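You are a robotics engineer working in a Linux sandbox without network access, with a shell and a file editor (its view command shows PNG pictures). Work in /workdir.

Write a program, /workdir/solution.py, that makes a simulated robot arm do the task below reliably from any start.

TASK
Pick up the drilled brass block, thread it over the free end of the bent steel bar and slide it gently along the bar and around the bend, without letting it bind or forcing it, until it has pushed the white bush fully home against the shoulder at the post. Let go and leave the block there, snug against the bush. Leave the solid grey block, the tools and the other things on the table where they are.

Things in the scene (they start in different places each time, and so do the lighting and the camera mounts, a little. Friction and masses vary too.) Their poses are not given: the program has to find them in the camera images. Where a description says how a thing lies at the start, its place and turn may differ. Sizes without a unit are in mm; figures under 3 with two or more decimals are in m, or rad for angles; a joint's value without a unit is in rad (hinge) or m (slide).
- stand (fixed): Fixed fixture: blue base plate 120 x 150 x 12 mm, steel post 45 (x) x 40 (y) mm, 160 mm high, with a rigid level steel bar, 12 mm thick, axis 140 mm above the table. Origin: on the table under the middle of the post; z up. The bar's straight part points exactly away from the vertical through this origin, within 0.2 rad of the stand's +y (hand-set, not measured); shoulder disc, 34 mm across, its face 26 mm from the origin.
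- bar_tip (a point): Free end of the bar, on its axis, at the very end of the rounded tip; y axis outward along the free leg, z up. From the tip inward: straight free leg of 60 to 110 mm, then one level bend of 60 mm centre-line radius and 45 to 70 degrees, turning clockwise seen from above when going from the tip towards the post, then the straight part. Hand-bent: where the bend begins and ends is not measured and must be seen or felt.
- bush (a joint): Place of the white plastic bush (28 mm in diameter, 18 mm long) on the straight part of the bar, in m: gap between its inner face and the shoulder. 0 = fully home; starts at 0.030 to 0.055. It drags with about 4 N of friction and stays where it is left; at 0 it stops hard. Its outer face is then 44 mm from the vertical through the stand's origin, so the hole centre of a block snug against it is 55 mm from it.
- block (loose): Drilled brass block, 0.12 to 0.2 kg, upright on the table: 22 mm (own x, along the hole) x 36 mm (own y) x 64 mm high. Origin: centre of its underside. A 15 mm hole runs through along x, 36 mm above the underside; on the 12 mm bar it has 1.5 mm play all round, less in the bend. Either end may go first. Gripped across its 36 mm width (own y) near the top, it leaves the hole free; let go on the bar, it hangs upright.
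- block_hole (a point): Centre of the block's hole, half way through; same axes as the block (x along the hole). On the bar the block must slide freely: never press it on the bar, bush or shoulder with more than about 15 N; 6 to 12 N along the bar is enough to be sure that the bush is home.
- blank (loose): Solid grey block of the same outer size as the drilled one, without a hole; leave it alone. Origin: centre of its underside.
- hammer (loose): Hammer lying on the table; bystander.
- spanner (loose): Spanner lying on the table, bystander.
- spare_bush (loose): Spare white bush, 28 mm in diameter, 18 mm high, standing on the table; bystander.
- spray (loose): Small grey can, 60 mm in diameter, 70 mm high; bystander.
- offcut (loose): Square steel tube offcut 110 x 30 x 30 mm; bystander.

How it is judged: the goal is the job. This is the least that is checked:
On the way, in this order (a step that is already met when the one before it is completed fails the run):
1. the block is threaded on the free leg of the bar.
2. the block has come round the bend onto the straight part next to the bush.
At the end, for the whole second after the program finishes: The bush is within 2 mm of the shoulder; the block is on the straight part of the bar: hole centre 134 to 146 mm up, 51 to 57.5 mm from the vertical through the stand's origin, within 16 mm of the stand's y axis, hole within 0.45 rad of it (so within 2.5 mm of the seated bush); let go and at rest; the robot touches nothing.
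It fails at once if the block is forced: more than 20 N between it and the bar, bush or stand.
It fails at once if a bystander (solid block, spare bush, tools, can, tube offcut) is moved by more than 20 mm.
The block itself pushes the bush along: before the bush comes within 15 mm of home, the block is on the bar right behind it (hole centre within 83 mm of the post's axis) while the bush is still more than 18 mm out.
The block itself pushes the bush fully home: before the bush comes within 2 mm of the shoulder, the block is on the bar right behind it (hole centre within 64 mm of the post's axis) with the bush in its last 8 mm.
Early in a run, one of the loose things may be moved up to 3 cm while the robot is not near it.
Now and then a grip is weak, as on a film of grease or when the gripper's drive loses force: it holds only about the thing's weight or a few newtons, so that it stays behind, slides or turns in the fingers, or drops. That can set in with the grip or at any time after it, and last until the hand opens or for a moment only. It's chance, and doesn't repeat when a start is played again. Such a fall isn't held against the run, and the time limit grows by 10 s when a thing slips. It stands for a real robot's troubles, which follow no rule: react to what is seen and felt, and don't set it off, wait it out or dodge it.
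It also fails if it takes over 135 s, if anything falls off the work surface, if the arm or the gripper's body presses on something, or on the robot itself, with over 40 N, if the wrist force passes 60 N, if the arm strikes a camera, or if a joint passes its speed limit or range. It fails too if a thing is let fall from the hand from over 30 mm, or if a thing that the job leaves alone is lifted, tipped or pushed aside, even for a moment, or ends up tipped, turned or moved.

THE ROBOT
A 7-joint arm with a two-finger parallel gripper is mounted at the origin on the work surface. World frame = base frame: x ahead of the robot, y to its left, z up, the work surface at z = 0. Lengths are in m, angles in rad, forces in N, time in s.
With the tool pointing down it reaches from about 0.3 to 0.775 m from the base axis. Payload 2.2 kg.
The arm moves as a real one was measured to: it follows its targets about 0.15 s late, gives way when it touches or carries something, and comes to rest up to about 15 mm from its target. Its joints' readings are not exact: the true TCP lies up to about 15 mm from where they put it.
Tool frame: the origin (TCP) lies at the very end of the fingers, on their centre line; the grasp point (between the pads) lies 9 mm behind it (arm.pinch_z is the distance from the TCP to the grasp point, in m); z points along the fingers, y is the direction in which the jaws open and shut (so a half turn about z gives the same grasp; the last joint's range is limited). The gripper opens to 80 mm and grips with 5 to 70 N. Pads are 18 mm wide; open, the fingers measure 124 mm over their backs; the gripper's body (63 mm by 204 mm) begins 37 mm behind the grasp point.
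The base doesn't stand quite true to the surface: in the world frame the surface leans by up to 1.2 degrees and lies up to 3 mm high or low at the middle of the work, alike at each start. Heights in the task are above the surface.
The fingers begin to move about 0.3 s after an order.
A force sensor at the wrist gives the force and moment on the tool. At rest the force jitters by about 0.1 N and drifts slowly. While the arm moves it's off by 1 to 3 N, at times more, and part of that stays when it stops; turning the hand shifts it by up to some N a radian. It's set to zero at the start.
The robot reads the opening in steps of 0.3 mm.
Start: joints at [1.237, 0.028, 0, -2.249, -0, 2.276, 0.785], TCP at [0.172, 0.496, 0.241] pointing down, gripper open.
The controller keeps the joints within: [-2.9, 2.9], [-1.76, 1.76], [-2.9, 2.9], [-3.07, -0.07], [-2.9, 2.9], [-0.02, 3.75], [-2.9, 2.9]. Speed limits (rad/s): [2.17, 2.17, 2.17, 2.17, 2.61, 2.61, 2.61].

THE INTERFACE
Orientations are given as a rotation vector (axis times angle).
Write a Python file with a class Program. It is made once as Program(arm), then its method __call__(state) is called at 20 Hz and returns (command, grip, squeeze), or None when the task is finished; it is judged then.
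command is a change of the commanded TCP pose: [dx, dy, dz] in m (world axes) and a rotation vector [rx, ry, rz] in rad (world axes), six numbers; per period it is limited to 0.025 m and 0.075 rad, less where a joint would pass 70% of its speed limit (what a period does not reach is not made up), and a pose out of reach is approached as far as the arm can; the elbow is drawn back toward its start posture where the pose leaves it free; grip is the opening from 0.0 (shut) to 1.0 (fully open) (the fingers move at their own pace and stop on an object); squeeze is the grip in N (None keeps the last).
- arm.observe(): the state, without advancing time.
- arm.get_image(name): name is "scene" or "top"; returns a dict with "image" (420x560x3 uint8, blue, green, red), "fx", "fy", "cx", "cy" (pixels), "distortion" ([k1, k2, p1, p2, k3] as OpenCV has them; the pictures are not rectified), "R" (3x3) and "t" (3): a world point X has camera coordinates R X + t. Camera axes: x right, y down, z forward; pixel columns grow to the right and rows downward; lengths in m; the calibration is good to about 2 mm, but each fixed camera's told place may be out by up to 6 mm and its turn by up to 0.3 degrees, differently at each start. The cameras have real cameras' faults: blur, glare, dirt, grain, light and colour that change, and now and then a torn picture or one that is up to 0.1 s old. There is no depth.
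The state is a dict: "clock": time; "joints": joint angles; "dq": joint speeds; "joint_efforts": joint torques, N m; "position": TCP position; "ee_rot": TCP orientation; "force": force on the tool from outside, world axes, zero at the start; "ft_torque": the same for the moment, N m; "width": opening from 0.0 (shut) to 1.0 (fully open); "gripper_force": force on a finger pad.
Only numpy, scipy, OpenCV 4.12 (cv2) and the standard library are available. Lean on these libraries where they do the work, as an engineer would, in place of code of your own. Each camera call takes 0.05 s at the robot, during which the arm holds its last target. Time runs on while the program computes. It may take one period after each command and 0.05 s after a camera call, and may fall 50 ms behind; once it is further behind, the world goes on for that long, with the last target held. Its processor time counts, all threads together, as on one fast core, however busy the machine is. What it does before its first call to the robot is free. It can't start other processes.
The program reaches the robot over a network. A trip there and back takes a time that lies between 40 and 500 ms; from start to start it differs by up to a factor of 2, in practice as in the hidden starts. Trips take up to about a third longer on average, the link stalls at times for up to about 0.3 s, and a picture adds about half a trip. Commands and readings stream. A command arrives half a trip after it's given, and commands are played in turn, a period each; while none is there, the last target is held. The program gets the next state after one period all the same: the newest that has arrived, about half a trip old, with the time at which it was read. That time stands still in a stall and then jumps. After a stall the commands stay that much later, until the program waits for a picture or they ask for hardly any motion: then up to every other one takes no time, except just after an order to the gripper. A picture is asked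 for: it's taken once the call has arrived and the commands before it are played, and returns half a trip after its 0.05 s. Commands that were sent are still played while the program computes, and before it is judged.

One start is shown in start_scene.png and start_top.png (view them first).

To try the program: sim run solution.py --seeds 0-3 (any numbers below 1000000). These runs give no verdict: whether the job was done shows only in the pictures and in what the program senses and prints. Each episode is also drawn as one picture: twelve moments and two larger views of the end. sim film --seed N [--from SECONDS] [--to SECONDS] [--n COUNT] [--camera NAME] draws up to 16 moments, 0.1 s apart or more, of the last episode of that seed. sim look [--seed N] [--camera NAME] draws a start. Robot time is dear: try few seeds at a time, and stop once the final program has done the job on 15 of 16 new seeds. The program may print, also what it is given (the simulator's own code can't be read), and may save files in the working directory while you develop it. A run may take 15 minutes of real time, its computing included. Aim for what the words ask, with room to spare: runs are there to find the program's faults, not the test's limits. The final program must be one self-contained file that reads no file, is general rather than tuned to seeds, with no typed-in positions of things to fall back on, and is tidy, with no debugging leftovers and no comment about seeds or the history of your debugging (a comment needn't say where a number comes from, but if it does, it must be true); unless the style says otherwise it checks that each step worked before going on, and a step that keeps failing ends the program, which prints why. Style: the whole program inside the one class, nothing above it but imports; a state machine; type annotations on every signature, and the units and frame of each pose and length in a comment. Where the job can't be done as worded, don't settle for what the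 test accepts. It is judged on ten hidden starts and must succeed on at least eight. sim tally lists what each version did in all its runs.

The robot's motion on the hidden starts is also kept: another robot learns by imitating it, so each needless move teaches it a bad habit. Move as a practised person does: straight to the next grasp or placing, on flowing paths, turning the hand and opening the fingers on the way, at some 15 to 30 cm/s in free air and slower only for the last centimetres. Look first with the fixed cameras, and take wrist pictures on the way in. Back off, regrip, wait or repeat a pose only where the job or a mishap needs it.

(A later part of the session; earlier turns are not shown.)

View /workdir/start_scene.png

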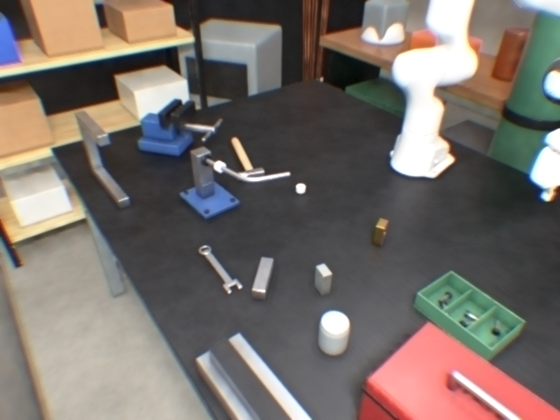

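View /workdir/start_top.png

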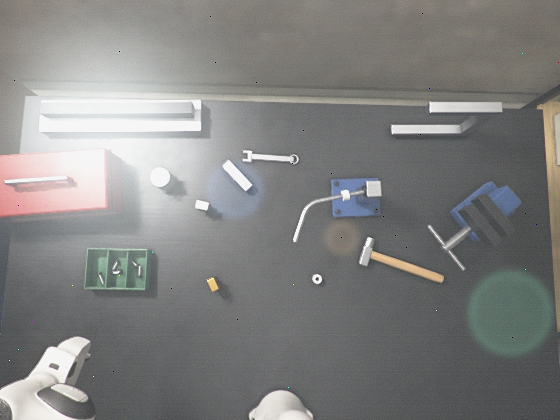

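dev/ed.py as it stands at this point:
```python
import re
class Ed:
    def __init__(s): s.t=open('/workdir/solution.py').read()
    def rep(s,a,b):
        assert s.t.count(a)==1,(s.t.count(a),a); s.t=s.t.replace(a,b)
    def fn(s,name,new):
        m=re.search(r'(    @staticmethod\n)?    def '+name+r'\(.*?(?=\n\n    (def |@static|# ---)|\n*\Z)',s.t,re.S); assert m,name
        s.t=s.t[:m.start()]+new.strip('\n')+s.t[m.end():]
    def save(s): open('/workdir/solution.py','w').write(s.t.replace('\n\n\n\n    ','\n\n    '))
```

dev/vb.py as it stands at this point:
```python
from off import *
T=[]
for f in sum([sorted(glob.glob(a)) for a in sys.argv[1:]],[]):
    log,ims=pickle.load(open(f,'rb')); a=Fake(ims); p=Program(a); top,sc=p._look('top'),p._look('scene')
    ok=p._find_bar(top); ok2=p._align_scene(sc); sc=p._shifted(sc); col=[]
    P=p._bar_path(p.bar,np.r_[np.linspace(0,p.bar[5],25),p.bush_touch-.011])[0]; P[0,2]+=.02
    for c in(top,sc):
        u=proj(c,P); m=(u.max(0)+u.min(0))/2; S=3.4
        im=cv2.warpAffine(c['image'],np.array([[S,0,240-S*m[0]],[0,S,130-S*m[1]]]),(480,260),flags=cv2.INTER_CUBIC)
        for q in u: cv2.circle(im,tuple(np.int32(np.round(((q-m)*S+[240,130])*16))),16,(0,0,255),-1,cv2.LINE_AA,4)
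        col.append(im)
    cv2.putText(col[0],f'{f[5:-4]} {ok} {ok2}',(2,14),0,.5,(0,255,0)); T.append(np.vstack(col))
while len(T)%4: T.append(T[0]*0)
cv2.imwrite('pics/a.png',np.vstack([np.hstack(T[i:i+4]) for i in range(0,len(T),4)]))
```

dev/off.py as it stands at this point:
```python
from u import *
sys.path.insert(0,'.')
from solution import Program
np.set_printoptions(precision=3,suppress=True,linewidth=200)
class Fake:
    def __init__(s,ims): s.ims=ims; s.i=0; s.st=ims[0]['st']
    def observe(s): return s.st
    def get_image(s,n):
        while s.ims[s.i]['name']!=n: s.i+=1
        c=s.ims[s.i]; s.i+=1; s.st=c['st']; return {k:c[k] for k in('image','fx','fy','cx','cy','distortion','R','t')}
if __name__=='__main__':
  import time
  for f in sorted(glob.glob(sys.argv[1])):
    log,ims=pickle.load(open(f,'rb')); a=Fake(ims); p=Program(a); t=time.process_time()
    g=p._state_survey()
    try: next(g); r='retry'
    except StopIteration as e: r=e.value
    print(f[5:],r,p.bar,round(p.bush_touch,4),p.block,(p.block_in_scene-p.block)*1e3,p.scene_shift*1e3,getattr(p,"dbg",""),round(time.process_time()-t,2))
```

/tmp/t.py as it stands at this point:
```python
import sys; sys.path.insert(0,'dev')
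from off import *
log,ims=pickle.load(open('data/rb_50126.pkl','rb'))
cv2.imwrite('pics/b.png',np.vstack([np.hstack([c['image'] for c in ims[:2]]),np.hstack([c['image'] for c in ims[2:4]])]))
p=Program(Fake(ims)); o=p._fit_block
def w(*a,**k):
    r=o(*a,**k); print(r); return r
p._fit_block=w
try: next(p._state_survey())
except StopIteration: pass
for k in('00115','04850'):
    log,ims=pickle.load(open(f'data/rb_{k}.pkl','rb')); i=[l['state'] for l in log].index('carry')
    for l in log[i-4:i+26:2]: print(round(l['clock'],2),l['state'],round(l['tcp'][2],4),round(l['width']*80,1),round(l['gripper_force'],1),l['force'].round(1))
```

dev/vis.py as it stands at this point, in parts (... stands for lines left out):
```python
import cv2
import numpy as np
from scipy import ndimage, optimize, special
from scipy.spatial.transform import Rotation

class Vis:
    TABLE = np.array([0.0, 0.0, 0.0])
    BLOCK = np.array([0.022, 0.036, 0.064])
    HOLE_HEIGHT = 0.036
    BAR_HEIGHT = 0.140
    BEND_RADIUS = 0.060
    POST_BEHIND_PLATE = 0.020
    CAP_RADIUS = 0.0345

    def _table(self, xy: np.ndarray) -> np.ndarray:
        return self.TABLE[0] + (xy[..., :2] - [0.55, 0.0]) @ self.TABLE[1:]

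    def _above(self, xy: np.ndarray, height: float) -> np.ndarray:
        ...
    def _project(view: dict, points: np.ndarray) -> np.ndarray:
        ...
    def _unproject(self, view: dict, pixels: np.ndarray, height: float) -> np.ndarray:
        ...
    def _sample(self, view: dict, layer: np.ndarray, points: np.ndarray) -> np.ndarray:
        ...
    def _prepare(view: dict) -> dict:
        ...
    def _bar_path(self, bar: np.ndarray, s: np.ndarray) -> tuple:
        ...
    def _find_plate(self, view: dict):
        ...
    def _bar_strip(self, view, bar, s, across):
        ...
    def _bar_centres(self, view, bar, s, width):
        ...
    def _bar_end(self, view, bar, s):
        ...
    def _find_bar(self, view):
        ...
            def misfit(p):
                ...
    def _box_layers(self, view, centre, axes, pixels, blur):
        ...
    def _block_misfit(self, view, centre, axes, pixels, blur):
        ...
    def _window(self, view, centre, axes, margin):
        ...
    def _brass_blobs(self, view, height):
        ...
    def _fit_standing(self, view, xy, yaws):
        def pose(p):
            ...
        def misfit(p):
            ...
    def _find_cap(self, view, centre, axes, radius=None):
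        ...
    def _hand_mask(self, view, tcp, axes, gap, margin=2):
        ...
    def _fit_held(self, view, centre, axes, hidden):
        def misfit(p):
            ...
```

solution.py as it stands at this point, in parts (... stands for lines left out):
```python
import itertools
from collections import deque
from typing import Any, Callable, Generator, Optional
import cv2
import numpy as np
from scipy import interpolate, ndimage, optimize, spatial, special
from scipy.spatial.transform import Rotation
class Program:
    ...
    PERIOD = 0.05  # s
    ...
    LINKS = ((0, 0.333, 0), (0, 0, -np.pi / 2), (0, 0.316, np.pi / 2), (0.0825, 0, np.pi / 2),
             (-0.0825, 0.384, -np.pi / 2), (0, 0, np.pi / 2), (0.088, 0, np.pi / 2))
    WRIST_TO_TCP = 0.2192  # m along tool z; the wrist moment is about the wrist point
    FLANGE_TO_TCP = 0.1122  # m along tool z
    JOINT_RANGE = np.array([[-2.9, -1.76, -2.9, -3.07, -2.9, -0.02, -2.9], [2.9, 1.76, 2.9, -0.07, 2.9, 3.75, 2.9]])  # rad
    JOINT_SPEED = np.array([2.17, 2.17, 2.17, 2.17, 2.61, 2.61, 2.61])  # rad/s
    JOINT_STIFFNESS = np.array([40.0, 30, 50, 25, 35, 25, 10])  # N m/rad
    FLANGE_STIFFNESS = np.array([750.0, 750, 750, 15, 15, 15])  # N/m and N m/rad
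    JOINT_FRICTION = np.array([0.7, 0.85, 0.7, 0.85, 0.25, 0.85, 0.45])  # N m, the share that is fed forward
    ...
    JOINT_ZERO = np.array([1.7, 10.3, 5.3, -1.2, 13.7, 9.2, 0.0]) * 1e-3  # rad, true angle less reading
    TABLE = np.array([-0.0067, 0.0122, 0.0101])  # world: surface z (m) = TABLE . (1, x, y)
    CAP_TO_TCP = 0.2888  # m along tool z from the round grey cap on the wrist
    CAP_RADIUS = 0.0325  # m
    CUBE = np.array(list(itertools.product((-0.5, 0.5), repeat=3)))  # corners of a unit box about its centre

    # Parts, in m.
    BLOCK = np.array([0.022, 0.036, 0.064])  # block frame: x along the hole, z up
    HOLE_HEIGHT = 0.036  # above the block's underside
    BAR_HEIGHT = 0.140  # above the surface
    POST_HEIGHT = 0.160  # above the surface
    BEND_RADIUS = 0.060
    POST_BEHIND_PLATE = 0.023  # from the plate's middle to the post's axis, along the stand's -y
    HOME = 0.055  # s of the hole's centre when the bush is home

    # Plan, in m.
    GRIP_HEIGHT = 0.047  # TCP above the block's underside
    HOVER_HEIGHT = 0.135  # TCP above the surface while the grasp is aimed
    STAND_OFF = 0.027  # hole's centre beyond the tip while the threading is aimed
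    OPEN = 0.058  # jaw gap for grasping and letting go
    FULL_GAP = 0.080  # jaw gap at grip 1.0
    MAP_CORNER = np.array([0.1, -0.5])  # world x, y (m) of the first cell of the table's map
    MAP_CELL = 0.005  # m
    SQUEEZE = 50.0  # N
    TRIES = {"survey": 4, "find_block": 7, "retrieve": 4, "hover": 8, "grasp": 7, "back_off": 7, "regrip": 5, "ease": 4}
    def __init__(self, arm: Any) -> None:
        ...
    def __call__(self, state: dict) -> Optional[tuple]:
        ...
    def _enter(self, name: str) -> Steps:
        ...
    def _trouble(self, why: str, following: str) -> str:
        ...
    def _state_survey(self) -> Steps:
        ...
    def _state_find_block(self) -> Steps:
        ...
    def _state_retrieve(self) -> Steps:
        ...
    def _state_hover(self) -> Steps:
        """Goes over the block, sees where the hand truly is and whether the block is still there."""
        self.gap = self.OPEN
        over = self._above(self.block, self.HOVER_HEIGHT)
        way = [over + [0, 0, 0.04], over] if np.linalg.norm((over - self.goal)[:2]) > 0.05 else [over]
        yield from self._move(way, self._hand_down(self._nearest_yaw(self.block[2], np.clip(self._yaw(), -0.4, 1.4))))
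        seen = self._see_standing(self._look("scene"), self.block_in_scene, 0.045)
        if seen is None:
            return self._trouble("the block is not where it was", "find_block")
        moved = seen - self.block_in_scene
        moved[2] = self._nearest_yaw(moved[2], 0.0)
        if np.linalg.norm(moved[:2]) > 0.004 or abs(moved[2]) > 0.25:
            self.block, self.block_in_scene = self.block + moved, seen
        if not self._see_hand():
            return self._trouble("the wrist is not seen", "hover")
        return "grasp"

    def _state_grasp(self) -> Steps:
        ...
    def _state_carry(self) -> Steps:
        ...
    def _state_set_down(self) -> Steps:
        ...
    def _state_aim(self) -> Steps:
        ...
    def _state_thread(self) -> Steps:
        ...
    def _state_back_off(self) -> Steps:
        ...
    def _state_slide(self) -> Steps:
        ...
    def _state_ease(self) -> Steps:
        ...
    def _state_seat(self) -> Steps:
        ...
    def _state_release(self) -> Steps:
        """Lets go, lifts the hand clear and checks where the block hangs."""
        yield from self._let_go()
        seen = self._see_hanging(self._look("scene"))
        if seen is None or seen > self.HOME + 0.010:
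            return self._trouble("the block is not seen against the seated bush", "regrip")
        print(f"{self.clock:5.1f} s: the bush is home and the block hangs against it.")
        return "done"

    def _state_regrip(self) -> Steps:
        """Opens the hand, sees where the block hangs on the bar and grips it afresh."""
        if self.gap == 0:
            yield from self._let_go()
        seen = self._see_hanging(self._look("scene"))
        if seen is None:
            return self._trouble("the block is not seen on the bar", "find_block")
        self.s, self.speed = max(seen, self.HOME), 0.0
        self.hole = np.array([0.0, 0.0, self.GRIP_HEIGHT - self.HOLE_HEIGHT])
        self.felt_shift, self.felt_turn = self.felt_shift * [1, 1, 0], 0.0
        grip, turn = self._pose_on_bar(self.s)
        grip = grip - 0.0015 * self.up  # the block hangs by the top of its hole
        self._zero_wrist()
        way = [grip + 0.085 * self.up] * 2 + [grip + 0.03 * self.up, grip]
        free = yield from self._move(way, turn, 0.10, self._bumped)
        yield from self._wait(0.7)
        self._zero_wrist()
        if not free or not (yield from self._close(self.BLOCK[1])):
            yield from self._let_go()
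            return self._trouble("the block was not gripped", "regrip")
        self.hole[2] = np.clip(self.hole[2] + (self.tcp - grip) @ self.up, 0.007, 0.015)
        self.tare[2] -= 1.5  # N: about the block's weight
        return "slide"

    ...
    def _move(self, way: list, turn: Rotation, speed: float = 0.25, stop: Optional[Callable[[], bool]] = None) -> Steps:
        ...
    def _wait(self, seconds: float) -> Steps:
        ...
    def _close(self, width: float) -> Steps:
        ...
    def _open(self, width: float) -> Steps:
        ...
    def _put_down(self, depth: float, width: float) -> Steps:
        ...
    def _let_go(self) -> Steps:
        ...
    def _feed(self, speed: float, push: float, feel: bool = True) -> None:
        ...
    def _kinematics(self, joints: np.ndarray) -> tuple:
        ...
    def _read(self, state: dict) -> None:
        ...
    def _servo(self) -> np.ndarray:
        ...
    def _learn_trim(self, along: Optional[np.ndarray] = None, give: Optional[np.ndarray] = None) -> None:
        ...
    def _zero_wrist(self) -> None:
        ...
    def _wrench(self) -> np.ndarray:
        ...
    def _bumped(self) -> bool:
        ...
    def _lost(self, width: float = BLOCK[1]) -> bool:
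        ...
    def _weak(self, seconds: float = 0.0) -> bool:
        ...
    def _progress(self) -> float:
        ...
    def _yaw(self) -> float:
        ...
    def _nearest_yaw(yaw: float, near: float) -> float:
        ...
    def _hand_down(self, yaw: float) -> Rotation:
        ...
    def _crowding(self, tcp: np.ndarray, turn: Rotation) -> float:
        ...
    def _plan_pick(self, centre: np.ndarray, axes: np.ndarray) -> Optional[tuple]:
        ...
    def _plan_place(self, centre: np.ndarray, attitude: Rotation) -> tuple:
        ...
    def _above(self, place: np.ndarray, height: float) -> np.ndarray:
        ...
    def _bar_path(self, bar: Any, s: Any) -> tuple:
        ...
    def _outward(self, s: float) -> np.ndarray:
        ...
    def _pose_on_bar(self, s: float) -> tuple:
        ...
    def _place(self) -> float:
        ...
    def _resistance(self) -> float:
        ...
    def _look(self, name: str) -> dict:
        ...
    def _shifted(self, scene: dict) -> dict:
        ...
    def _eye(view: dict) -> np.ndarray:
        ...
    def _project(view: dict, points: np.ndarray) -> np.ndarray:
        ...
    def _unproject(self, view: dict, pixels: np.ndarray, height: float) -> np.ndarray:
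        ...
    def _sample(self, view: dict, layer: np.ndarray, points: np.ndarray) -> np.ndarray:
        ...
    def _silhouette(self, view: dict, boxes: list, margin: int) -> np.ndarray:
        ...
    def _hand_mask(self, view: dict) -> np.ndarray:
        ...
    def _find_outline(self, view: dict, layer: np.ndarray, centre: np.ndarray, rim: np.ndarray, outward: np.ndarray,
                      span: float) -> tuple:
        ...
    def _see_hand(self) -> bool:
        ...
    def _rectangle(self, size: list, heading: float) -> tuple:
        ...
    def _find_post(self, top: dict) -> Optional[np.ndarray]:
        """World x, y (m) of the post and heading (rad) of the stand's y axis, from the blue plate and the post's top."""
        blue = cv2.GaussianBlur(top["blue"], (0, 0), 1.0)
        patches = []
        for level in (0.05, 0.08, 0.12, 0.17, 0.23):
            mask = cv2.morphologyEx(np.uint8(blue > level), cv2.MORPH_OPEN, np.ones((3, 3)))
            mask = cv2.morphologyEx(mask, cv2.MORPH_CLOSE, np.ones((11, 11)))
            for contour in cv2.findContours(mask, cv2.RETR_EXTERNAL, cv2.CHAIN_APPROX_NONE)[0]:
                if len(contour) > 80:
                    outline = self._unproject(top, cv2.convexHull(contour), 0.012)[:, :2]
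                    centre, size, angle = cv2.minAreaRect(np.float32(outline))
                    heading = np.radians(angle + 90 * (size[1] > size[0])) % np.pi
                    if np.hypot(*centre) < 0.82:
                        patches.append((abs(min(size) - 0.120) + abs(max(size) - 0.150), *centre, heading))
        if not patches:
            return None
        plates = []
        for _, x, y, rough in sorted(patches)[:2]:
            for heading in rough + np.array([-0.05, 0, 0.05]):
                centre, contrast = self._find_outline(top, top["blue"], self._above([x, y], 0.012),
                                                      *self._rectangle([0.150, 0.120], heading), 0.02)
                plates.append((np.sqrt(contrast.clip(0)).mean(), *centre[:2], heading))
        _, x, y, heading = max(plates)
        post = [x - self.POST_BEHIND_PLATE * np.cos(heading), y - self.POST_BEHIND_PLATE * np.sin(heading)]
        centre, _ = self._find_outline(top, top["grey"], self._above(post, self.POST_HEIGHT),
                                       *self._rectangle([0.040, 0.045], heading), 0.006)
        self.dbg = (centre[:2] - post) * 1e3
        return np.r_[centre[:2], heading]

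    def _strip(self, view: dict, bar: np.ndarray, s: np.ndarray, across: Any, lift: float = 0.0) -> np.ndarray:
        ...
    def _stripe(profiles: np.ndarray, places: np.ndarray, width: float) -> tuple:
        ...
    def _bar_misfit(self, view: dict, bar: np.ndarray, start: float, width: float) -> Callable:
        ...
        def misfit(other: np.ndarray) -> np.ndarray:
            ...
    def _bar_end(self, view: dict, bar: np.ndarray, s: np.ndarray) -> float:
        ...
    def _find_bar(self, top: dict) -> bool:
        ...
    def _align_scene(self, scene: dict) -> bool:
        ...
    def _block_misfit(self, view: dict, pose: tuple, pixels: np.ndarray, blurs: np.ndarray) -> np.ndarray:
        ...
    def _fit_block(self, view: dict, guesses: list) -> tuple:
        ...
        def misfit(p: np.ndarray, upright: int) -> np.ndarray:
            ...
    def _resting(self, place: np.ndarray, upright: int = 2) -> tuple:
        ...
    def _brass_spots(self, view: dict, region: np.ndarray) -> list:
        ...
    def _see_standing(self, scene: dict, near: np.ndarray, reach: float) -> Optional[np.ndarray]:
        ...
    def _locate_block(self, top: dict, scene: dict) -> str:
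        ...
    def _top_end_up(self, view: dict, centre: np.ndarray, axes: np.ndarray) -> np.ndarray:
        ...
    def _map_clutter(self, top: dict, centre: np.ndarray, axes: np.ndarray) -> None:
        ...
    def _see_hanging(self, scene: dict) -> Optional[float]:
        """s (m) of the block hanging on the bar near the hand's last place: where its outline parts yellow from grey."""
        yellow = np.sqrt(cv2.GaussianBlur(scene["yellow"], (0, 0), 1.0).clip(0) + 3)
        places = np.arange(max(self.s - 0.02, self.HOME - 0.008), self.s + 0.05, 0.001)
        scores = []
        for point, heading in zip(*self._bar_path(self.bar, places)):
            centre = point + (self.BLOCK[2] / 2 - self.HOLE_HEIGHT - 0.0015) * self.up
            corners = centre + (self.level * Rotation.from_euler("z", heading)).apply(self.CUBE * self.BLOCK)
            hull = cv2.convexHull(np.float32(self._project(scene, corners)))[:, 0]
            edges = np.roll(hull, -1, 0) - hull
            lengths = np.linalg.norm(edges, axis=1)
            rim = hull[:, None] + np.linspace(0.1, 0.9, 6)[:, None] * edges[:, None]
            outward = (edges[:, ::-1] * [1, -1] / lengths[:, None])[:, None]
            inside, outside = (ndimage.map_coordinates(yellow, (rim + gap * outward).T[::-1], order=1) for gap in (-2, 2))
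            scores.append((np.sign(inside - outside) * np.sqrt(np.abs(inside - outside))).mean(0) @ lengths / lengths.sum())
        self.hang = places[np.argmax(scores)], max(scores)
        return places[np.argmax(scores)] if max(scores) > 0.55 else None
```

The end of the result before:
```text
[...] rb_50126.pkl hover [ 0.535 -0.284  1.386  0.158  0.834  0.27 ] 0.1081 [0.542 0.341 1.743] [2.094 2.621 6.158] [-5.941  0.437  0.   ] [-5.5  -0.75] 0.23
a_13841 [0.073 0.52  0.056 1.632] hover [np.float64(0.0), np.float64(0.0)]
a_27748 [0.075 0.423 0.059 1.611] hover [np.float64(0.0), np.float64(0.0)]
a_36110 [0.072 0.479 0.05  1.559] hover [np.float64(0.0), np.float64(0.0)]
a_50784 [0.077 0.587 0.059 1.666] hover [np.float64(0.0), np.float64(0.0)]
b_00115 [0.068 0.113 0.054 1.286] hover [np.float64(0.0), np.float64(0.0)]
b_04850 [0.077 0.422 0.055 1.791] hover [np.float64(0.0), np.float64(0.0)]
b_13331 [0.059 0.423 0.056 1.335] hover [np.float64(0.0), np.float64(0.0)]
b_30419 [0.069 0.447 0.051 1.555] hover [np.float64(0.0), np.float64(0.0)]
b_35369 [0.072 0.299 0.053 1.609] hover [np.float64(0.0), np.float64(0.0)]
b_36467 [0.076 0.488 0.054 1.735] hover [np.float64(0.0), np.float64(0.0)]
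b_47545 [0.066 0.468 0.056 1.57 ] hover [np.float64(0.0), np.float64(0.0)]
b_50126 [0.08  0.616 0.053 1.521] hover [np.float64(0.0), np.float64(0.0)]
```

```bash
cd /workdir; cat > /tmp/e.py <<'E'
import sys; sys.path.insert(0,'dev')
from ed import Ed
e=Ed()
e.rep('max(scores) > 0.55','max(scores) > 0.9')
e.rep('POST_BEHIND_PLATE = 0.023','POST_BEHIND_PLATE = 0.020')
e.rep('''        post = [x - self.POST_BEHIND_PLATE * np.cos(heading), y - self.POST_BEHIND_PLATE * np.sin(heading)]
''','''        post = [x, y] - self.POST_BEHIND_PLATE * np.array([np.cos(heading), np.sin(heading)]) + self.POST_HEIGHT * self.up[:2]
''')
e.rep('heading), 0.006)','heading), 0.008)')
e.rep('''        if seen is None or seen > self.HOME + 0.010:
            return self._trouble("the block is not seen against the seated bush", "regrip")
''','''        if seen is None:
            return self._trouble("the bush was felt to stop at home, but the picture does not show the block", "done")
        if seen > self.HOME + 0.010:
            return self._trouble("the block hangs short of home", "regrip")
''')
e.rep('''        if seen is None:
            return self._trouble("the block is not seen on the bar", "find_block")
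''','''        if seen is None:
            return self._trouble("the block is not seen on the bar", "find_block" if self.s > self.bar[5] - 0.04 else "regrip")
''')
e.save()
E
python3 /tmp/e.py
cat > dev/faults.py <<'E'
class Program(Program):
    on=False; used=False; n=0
    def fault(s,st):
        kind,arg=FAULT
        if kind=='aim' and s.state=='aim' and not s.used:
            s.used=True; o=s._outward(s.bar[5]); s.felt_shift=s.felt_shift+arg[0]*np.cross(s.up,o)+arg[1]*s.up
        if kind in('weak','grease') and not s.used and s.state in('slide','seat') and s._place()<s.bush_touch+arg[0]: s.used=s.on=True
        if kind=='drop' and not s.used and s.state==arg[0]:
            s.n+=1
            if s.n>arg[1]: s.used=s.on=True
        if s.on and s.gap>0: s.on=False
        if kind=='grease' and s.on:
            if s.n==0: s.p0=s._place()
            s.n+=1
            if s.n>arg[1]: s.on=False; s.mask=14
            st=dict(st,gripper_force=50.,width=.445 if s._place()>s.bush_touch-.021 else .25)
        elif getattr(s,'mask',0)>0: s.mask-=1; st=dict(st,gripper_force=50.,width=.445)
        return st
    def fault_out(s,o):
        if not s.on: return o
        if FAULT[0]=='weak': return o[0],o[1],5.
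        return o[0],.47 if FAULT[0]=='grease' else .52,o[2]
E
cat > dev/gof.sh <<'E'
cd /workdir; (cat solution.py; echo "TAG='$1'; FAULT=$3"; cat dev/tail.py dev/faults.py) > dev/run_$2.py; echo "== $3"; sim run dev/run_$2.py --seeds $2 | grep -v 'drawn, picture\|printed:' | sed 's/(forces smoothed.*limit)//' | cut -c1-170
E
sh dev/gof.sh c 12 "('aim',(.007,0))"; sh dev/gof.sh c 13 "('aim',(-.003,-.009))"; sh dev/gof.sh c 14 "('weak',(.07,))";  sh dev/gof.sh c 15 "('grease',(.005,999))"; sh dev/gof.sh c 16 "('drop',('carry',18))"
```

```text
== ('aim',(.007,0))
seed 12: ran (32.42 s, 0.32 s of it while the program computed)
  peaks : {'wrist_N': 10.37, 'joint_speed': 0.47}
      [1.2] hover bar [0.615, -0.258, 1.47, 0.134, 0.835, 0.275] bush 105.0 blk [0.534, 0.283, 2.249] dsc [2.5, 3.0, -45.6] delay 13
      [5.3] grasp hand [0.5, 1.5, 0.0] blk [0.521, 0.293, 2.231]
      [8.3] carry hole [-0.5, -0.0, 10.4] err [2.1, 2.3, -0.6]
      [10.4] aim 
      [11.3] thread hand [-1.0, 2.3, 0.0] felt [-5.2, -4.7, -0.1] touch 0.0
      [15.1] slide felt [-3.8, -3.4, -0.6] 0.0 place 273.0 res 0.6
      [22.3] seat felt [-0.1, -0.5, -0.7] 0.0 place 112.3 res 0.5
      [28.3] release felt [0.7, -0.5, -0.4] -4.7 place 52.0 res 8.8
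     30.9 s: the bush is home and the block hangs against it.
      [30.9] done hang 47.0 1.48
      key 23365
1 run
== ('aim',(-.003,-.009))
seed 13: ran (35.65 s, 0.42 s of it while the program computed)
  peaks : {'wrist_N': 10.71, 'joint_speed': 0.51}
      [0.9] hover bar [0.676, -0.131, 1.37, 0.157, 0.788, 0.295] bush 107.6 blk [0.529, 0.386, 0.717] dsc [3.2, 1.1, -93.5] delay 10
      [4.3] grasp hand [2.5, 3.3, 0.0] blk [0.523, 0.359, 0.745]
      [7.2] carry hole [-1.9, -0.0, 11.0] err [1.2, 1.1, 0.0]
      [9.2] aim 
      [10.0] thread hand [3.7, 2.8, 0.0] felt [2.6, 1.8, -9.0] touch 0.0
     13.2 s, thread: the tip missed the hole
      [13.2] back_off 
      [14.7] thread hand [3.7, 2.8, 0.0] felt [0.1, -0.0, -0.8] touch [-3.1, -2.1, 10.2]
      [17.8] slide felt [0.1, -0.0, -0.8] 0.0 place 292.3 res -0.0
      [25.8] seat felt [-0.2, 0.1, -0.6] 0.0 place 114.8 res 0.1
      [31.7] release felt [1.3, -0.3, -0.1] 3.6 place 53.8 res 9.1
     34.1 s: the bush is home and the block hangs against it.
      [34.1] done hang 54.0 1.56
      key 43290
1 run
== ('weak',(.07,))
seed 14: ran (40.13 s, 0.45 s of it while the program computed)
  peaks : {'wrist_N': 10.69, 'joint_speed': 0.4}
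      [1.2] hover bar [0.617, -0.316, 1.67, 0.146, 1.107, 0.308] bush 95.4 blk [0.56, 0.182, 2.085] dsc [-0.6, 0.7, 111.8] delay 13
      [5.4] grasp hand [-2.8, 5.0, 0.0] blk [0.583, 0.176, 2.089]
      [8.4] carry hole [-0.2, -0.0, 11.0] err [1.6, 1.1, -0.0]
      [10.6] aim 
      [11.5] thread hand [-3.0, 4.3, 0.0] felt [0.0, 0.0, 0.0] touch 0.0
      [14.8] slide felt [0.0, 0.0, 0.0] 0.0 place 306.0 res 0.0
     22.1 s, slide: the grip is weak
      [22.1] regrip 
      [27.9] slide hang 145.1 1.52
      [30.5] seat felt [0.8, -0.9, 0.0] 0.0 place 103.0 res 0.2
      [36.1] release felt [0.8, -1.0, 0.2] -3.8 place 51.8 res 8.9
     38.6 s: the bush is home and the block hangs against it.
      [38.6] done hang 48.0 1.68
      key 13577
1 run
== ('grease',(.005,999))
seed 15: ran (5.36 s, 0.35 s of it while the program computed)
  peaks : {'wrist_N': 0.05, 'joint_speed': 0.0}
      [0.7] survey 
      0.9 s, survey: the bar is not seen clearly
      1.8 s, survey: the bar is not seen clearly
      2.8 s, survey: the bar is not seen clearly
      3.8 s, survey: the bar is not seen clearly
    Giving up: 'survey' was tried 4 times.
      [3.8] done 
      key 39891
1 run
== ('drop',('carry',18))
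seed 16: ran (66.47 s, 1.11 s of it while the program computed)
  peaks : {'wrist_N': 9.92, 'joint_speed': 0.7}
      [1.2] hover bar [0.63, -0.264, 1.586, 0.128, 1.18, 0.302] bush 85.4 blk [0.603, 0.167, 0.718] dsc [2.7, 2.0, 22.2] delay 13
      [5.5] grasp hand [-3.5, -4.5, 0.0] blk [0.596, 0.15, 0.752]
      [8.4] carry hole [-2.8, -0.0, 11.1] err [2.7, 1.0, 0.0]
     10.1 s, carry: the grip is weak
      [10.1] set_down 
     10.2 s, set_down: the block fell
      [10.2] find_block 
     15.0 s, find_block: the block has toppled or stands close to the bar
      [15.0] retrieve 
      [28.7] find_block 
      [33.4] hover bar [0.63, -0.264, 1.586, 0.128, 1.18, 0.302] bush 85.4 blk [0.571, 0.15, 1.108] dsc [2.1, 1.3, 22.7] delay 13
      [37.7] grasp hand [-3.5, -4.2, 0.0] blk [0.571, 0.15, 1.108]
      [42.1] carry hole [-0.5, -0.0, 18.9] err [2.5, -0.4, 7.9]
      [44.2] aim 
      [45.3] thread hand [-4.0, -2.5, 0.0] felt [0.0, 0.0, 0.0] touch 0.0
      [48.7] slide felt [0.3, 0.7, 0.0] 0.0 place 299.3 res 0.4
      [57.9] seat felt [0.7, 1.7, 0.1] 0.0 place 93.0 res 0.6
      [62.3] release felt [1.0, 1.7, 0.2] 0.0 place 55.5 res 8.7
     64.9 s: the bush is home and the block hangs against it.
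      [64.9] done hang 52.0 1.10
      key 55654
1 run
```

```bash
cd /workdir; python3 dev/vb.py 'data/rc_*'; python3 dev/off.py data/rc_39891.pkl; sim film --seed 16 --from 9 --to 30 --n 16; cp $(ls -t pics/*16*.png | head -1) pics/f.png; cat > /tmp/t.py <<'E'
import sys; sys.path.insert(0,'dev')
from off import *
log,ims=pickle.load(open('data/rc_39891.pkl','rb'))
cv2.imwrite('pics/b.png',np.hstack([c['image'] for c in ims[:3]]))
log,ims=pickle.load(open('data/rc_55654.pkl','rb'))
for l in log[:760:10]: print(round(l['clock'],1),l['state'],l['joints'].round(2),(np.abs(l['dq'])/Program.JOINT_SPEED).max().round(2),np.abs(l['dq']).argmax()+1,((l['position']-l['sent'])*1e3).round(),l['force'].round(0))
E
python3 /tmp/t.py
```

View /workdir/pics/a.png

View /workdir/pics/b.png

View /workdir/pics/f.png

```text
rc_39891.pkl retry [ 0.639 -0.301  1.533  0.13   0.954  0.28 ] 0.0929 [0. 0. 0.] [0. 0. 0.] [0. 0. 0.] [1.5  0.75] 0.12
picture: /workdir/pics/part_0_16.png
0.0 hover [ 1.24  0.03  0.   -2.25  0.    2.28  0.79] 0.0 2 [-0.  0.  0.] [0. 0. 0.]
1.9 hover [ 1.24  0.03  0.   -2.25 -0.    2.28  0.79] 0.0 3 [-59.  45.   8.] [-0.  0.  0.]
2.4 hover [ 1.2   0.02 -0.04 -2.28  0.    2.3   0.74] 0.11 7 [-130.  105.   15.] [-1.  2.  0.]
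2.9 hover [ 1.05 -0.   -0.15 -2.35  0.    2.35  0.6 ] 0.14 1 [-131.  101.   24.] [ 0.  1. -1.]
3.4 hover [ 0.89  0.04 -0.25 -2.35  0.    2.41  0.45] 0.14 1 [-139.   90.   32.] [ 0. -2.  1.]
3.9 hover [ 0.71  0.21 -0.29 -2.19  0.08  2.42  0.31] 0.19 2 [-101.   68.   44.] [-0. -0.  1.]
5.8 grasp [ 0.5   0.47 -0.25 -1.93  0.15  2.42  0.21] 0.0 7 [7. 9. 1.] [-0. -0. -0.]
6.3 grasp [ 0.48  0.47 -0.23 -1.93  0.15  2.42  0.21] 0.05 1 [ 7.  9. 59.] [0. 0. 0.]
6.8 grasp [ 0.41  0.52 -0.17 -1.98  0.15  2.5   0.19] 0.11 6 [-6. -1. 43.] [ 0. -0. -0.]
7.3 grasp [ 0.37  0.6  -0.12 -1.97  0.15  2.58  0.18] 0.03 3 [-7. -0. -0.] [-0.  0. -0.]
7.8 grasp [ 0.35  0.6  -0.1  -1.96  0.13  2.58  0.18] 0.02 5 [-6.  1. -1.] [-1. -0. -0.]
8.3 grasp [ 0.35  0.61 -0.1  -1.94  0.09  2.56  0.21] 0.02 7 [ 4.  2. -1.] [-0.  0.  0.]
8.8 carry [ 0.34  0.61 -0.09 -1.94  0.08  2.56  0.23] 0.03 1 [  9.   4. -58.] [-1.  0.  3.]
9.3 carry [ 0.33  0.59 -0.09 -1.94  0.07  2.54  0.3 ] 0.19 7 [ 74.  73. -96.] [-1. -0. -3.]
9.8 carry [ 0.34  0.31 -0.16 -2.11  0.06  2.43  0.64] 0.36 4 [104. 125.  -0.] [ 1. -1. -1.]
10.3 find_block [ 0.28  0.09 -0.25 -2.43  0.03  2.52  0.93] 0.23 4 [15. 47. -4.] [-0.  0.  0.]
10.8 find_block [ 0.2   0.06 -0.27 -2.48  0.02  2.55  1.06] 0.04 3 [ 23. -34. -88.] [-0.  0.  0.]
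11.3 find_block [ 0.16 -0.03 -0.22 -2.45 -0.01  2.43  1.  ] 0.29 6 [  85. -133.  -73.] [ 1.  0. -3.]
11.8 find_block [ 0.23 -0.3  -0.05 -2.54 -0.03  2.24  0.98] 0.15 2 [  93. -148.   -4.] [0. 0. 0.]
12.3 find_block [ 0.4  -0.4   0.08 -2.62 -0.    2.24  0.93] 0.19 1 [  93. -156.   11.] [-0. -0.  0.]
12.8 find_block [ 0.62 -0.39  0.21 -2.62  0.05  2.26  0.92] 0.18 1 [  75. -160.   22.] [-1. -1. -1.]
13.3 find_block [ 0.78 -0.19  0.29 -2.46  0.05  2.29  0.89] 0.23 2 [ 45. -99.  17.] [-1.  0. -1.]
15.6 retrieve [ 0.95  0.05  0.3  -2.24 -0.04  2.3   0.85] 0.0 6 [-11.  23.  -5.] [-0. -0. -0.]
16.1 retrieve [ 0.95  0.05  0.28 -2.24 -0.04  2.29  0.84] 0.07 6 [-75. 120. -11.] [-0.  1.  0.]
16.6 retrieve [ 0.92 -0.04  0.13 -2.3  -0.04  2.15  0.69] 0.15 7 [-84. 144. -10.] [0. 1. 0.]
17.1 retrieve [ 0.81 -0.09 -0.01 -2.33 -0.08  1.99  0.52] 0.12 7 [-91. 141.  -3.] [-1.  1.  0.]
17.6 retrieve [ 0.69 -0.08 -0.12 -2.31 -0.2   1.88  0.38] 0.12 7 [-102.  134.   41.] [-0.  0.  0.]
18.1 retrieve [ 0.54  0.1  -0.2  -2.15 -0.32  1.8   0.25] 0.2 2 [-35.  49. 141.] [ 1. -1.  1.]
18.6 retrieve [ 0.47  0.4  -0.23 -2.07 -0.36  1.89  0.27] 0.32 2 [-10.  -0.  54.] [ 2. -0.  1.]
19.1 retrieve [ 0.48  0.57 -0.22 -1.98 -0.37  1.9   0.33] 0.02 4 [ -1.   1. -15.] [0. 0. 0.]
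19.6 retrieve [ 0.48  0.57 -0.22 -1.97 -0.37  1.89  0.33] 0.07 6 [2. 5. 1.] [-1. -0.  0.]
20.1 retrieve [ 0.48  0.57 -0.22 -1.96 -0.38  1.86  0.33] 0.03 4 [12. 21. 24.] [-0.  0.  0.]
20.6 retrieve [ 0.47  0.58 -0.23 -2.   -0.39  1.92  0.33] 0.05 6 [13. 22. 27.] [-0. -0.  0.]
21.1 retrieve [ 0.46  0.59 -0.24 -2.05 -0.4   1.98  0.34] 0.05 6 [12. 22. 27.] [-0.  0.  0.]
21.6 retrieve [ 0.45  0.61 -0.25 -2.08 -0.42  2.04  0.35] 0.05 6 [ 4. 10. 12.] [-0.  0.  0.]
22.1 retrieve [ 0.44  0.63 -0.25 -2.1  -0.43  2.07  0.36] 0.0 6 [ 1.  1. -1.] [-0.  0.  0.]
22.6 retrieve [ 0.44  0.63 -0.25 -2.11 -0.43  2.08  0.36] 0.01 6 [ 2.  3. -1.] [-0. -0.  0.]
23.1 retrieve [ 0.44  0.63 -0.25 -2.11 -0.43  2.08  0.36] 0.0 6 [ 1. -2. -4.] [-0.  1.  2.]
23.6 retrieve [ 0.44  0.62 -0.25 -2.11 -0.43  2.09  0.36] 0.01 6 [-23. -36. -79.] [-0. -1.  1.]
24.1 retrieve [ 0.41  0.48 -0.23 -2.15 -0.39  2.16  0.3 ] 0.32 2 [ -30.  -54. -129.] [-1.  1. -3.]
24.6 retrieve [ 0.32  0.18 -0.17 -2.28 -0.18  2.29  0.11] 0.21 5 [-67. -86. -42.] [-0.  0. -1.]
25.1 retrieve [ 0.28  0.08 -0.09 -2.28  0.18  2.46 -0.13] 0.37 5 [-37. -39. 125.] [-0. -0. -0.]
25.6 retrieve [ 0.11  0.31  0.16 -2.27  1.03  2.8  -0.9 ] 0.69 7 [-13.  -4.  64.] [-1. -0. -2.]
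26.1 retrieve [-0.05  0.46  0.3  -2.19  1.6   2.81 -1.53] 0.05 5 [-14. -13.  14.] [-0.  0. -3.]
26.6 retrieve [-0.05  0.46  0.3  -2.18  1.6   2.81 -1.53] 0.01 6 [-11.  -7.  27.] [-0. -0. -2.]
27.1 retrieve [-0.04  0.48  0.28 -2.16  1.65  2.78 -1.57] 0.03 5 [-7. -2. 35.] [-0.  0. -2.]
27.6 retrieve [-0.01  0.5   0.26 -2.14  1.69  2.78 -1.61] 0.02 7 [-7. -2. 35.] [ 0.  0. -2.]
28.1 retrieve [ 0.01  0.52  0.24 -2.13  1.71  2.78 -1.63] 0.02 7 [-7. -3. 25.] [ 0. -0. -2.]
28.6 retrieve [ 0.03  0.54  0.22 -2.12  1.73  2.78 -1.65] 0.01 3 [-5. -3. 20.] [ 0.  1. -0.]
29.1 find_block [ 0.04  0.54  0.2  -2.12  1.73  2.78 -1.65] 0.01 3 [ 23.  16. -35.] [-0.  0. -0.]
29.6 find_block [ 0.05  0.5   0.18 -2.14  1.67  2.78 -1.59] 0.25 5 [  83.  -27. -129.] [-1.  1. -2.]
30.1 find_block [ 0.13  0.11  0.15 -2.38  1.1   2.78 -0.97] 0.56 7 [128. -98. -57.] [-0. -0.  0.]
30.6 find_block [ 0.24 -0.19  0.23 -2.56  0.58  2.68 -0.31] 0.42 7 [ 131. -115.    1.] [-0. -2.  1.]
31.1 find_block [ 0.33 -0.32  0.42 -2.58  0.33  2.54  0.16] 0.3 7 [ 115. -121.   29.] [ 0. -1.  0.]
31.6 find_block [ 0.46 -0.28  0.54 -2.47  0.19  2.36  0.49] 0.27 7 [ 78. -99.  43.] [-0.  0.  1.]
33.8 hover [ 0.73  0.05  0.51 -2.16 -0.03  2.15  0.84] 0.0 7 [-10.   6.  20.] [-0. -0.  0.]
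34.3 hover [ 0.74  0.05  0.5  -2.16 -0.04  2.15  0.84] 0.08 3 [-89.  76.  32.] [-1.  1.  0.]
34.8 hover [ 0.75  0.01  0.34 -2.24 -0.04  2.19  0.71] 0.2 7 [-121.  111.   39.] [-1.  1.  1.]
35.3 hover [ 0.68 -0.03  0.16 -2.31 -0.04  2.24  0.48] 0.15 7 [-131.  112.   49.] [ 0. -1.  0.]
35.8 hover [ 0.58  0.01  0.02 -2.32 -0.04  2.3   0.27] 0.17 7 [-145.  109.   63.] [ 0. -1.  0.]
37.7 grasp [ 0.36  0.36 -0.1  -2.01 -0.03  2.34 -0.04] 0.0 4 [-2. -3. 20.] [-0.  0.  0.]
38.3 grasp [ 0.36  0.36 -0.1  -2.01 -0.03  2.34 -0.04] 0.0 4 [ 1. -4. 64.] [-0. -0.  0.]
38.8 grasp [ 0.35  0.38 -0.09 -2.03 -0.03  2.38 -0.04] 0.11 6 [-4. -5. 91.] [0. 0. 1.]
39.3 grasp [ 0.34  0.51 -0.08 -2.03 -0.03  2.52 -0.04] 0.04 6 [-6. -5. 22.] [-0.  0. -0.]
39.8 grasp [ 0.33  0.51 -0.07 -2.03 -0.03  2.52 -0.04] 0.01 3 [-4. -3. 22.] [-0.  0. -0.]
40.3 grasp [ 0.32  0.51 -0.06 -2.03 -0.03  2.52 -0.04] 0.0 1 [-4. -3. 22.] [-0.  0. -0.]
40.8 grasp [ 0.32  0.51 -0.06 -2.03 -0.03  2.52 -0.04] 0.0 1 [-4. -3. 22.] [-0. -0.  0.]
41.3 grasp [ 0.32  0.51 -0.06 -2.03 -0.03  2.52 -0.04] 0.0 3 [-5. -3. 36.] [-0. -0.  0.]
41.8 grasp [ 0.3   0.53 -0.04 -2.03 -0.03  2.55 -0.05] 0.05 6 [-1. -2. 25.] [-1.  0. -0.]
42.3 carry [ 0.28  0.54 -0.03 -2.03 -0.01  2.58 -0.06] 0.01 6 [ 6. -1. 13.] [-1.  0.  1.]
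42.8 carry [ 0.28  0.54 -0.03 -2.03 -0.01  2.59 -0.06] 0.0 6 [ 15.   8. -68.] [-0. -0.  1.]
43.3 carry [ 0.29  0.48 -0.03 -2.03  0.    2.53  0.08] 0.26 7 [ 73.  81. -66.] [ 0. -0. -2.]
43.8 carry [ 0.31  0.23 -0.13 -2.18  0.06  2.39  0.46] 0.26 7 [ 81. 120.  19.] [ 0. -1. -1.]
44.3 aim [ 0.22  0.06 -0.19 -2.41  0.09  2.43  0.76] 0.21 7 [ 7. 51. 23.] [-0. -0. -1.]
45.7 thread [ 0.11  0.04 -0.2  -2.45  0.12  2.45  0.97] 0.0 2 [-10.  -1.  21.] [-0.  0. -2.]
46.2 thread [ 0.1   0.04 -0.18 -2.45  0.1   2.48  1.  ] 0.05 5 [-12.   4.  21.] [-1.  1. -1.]
```

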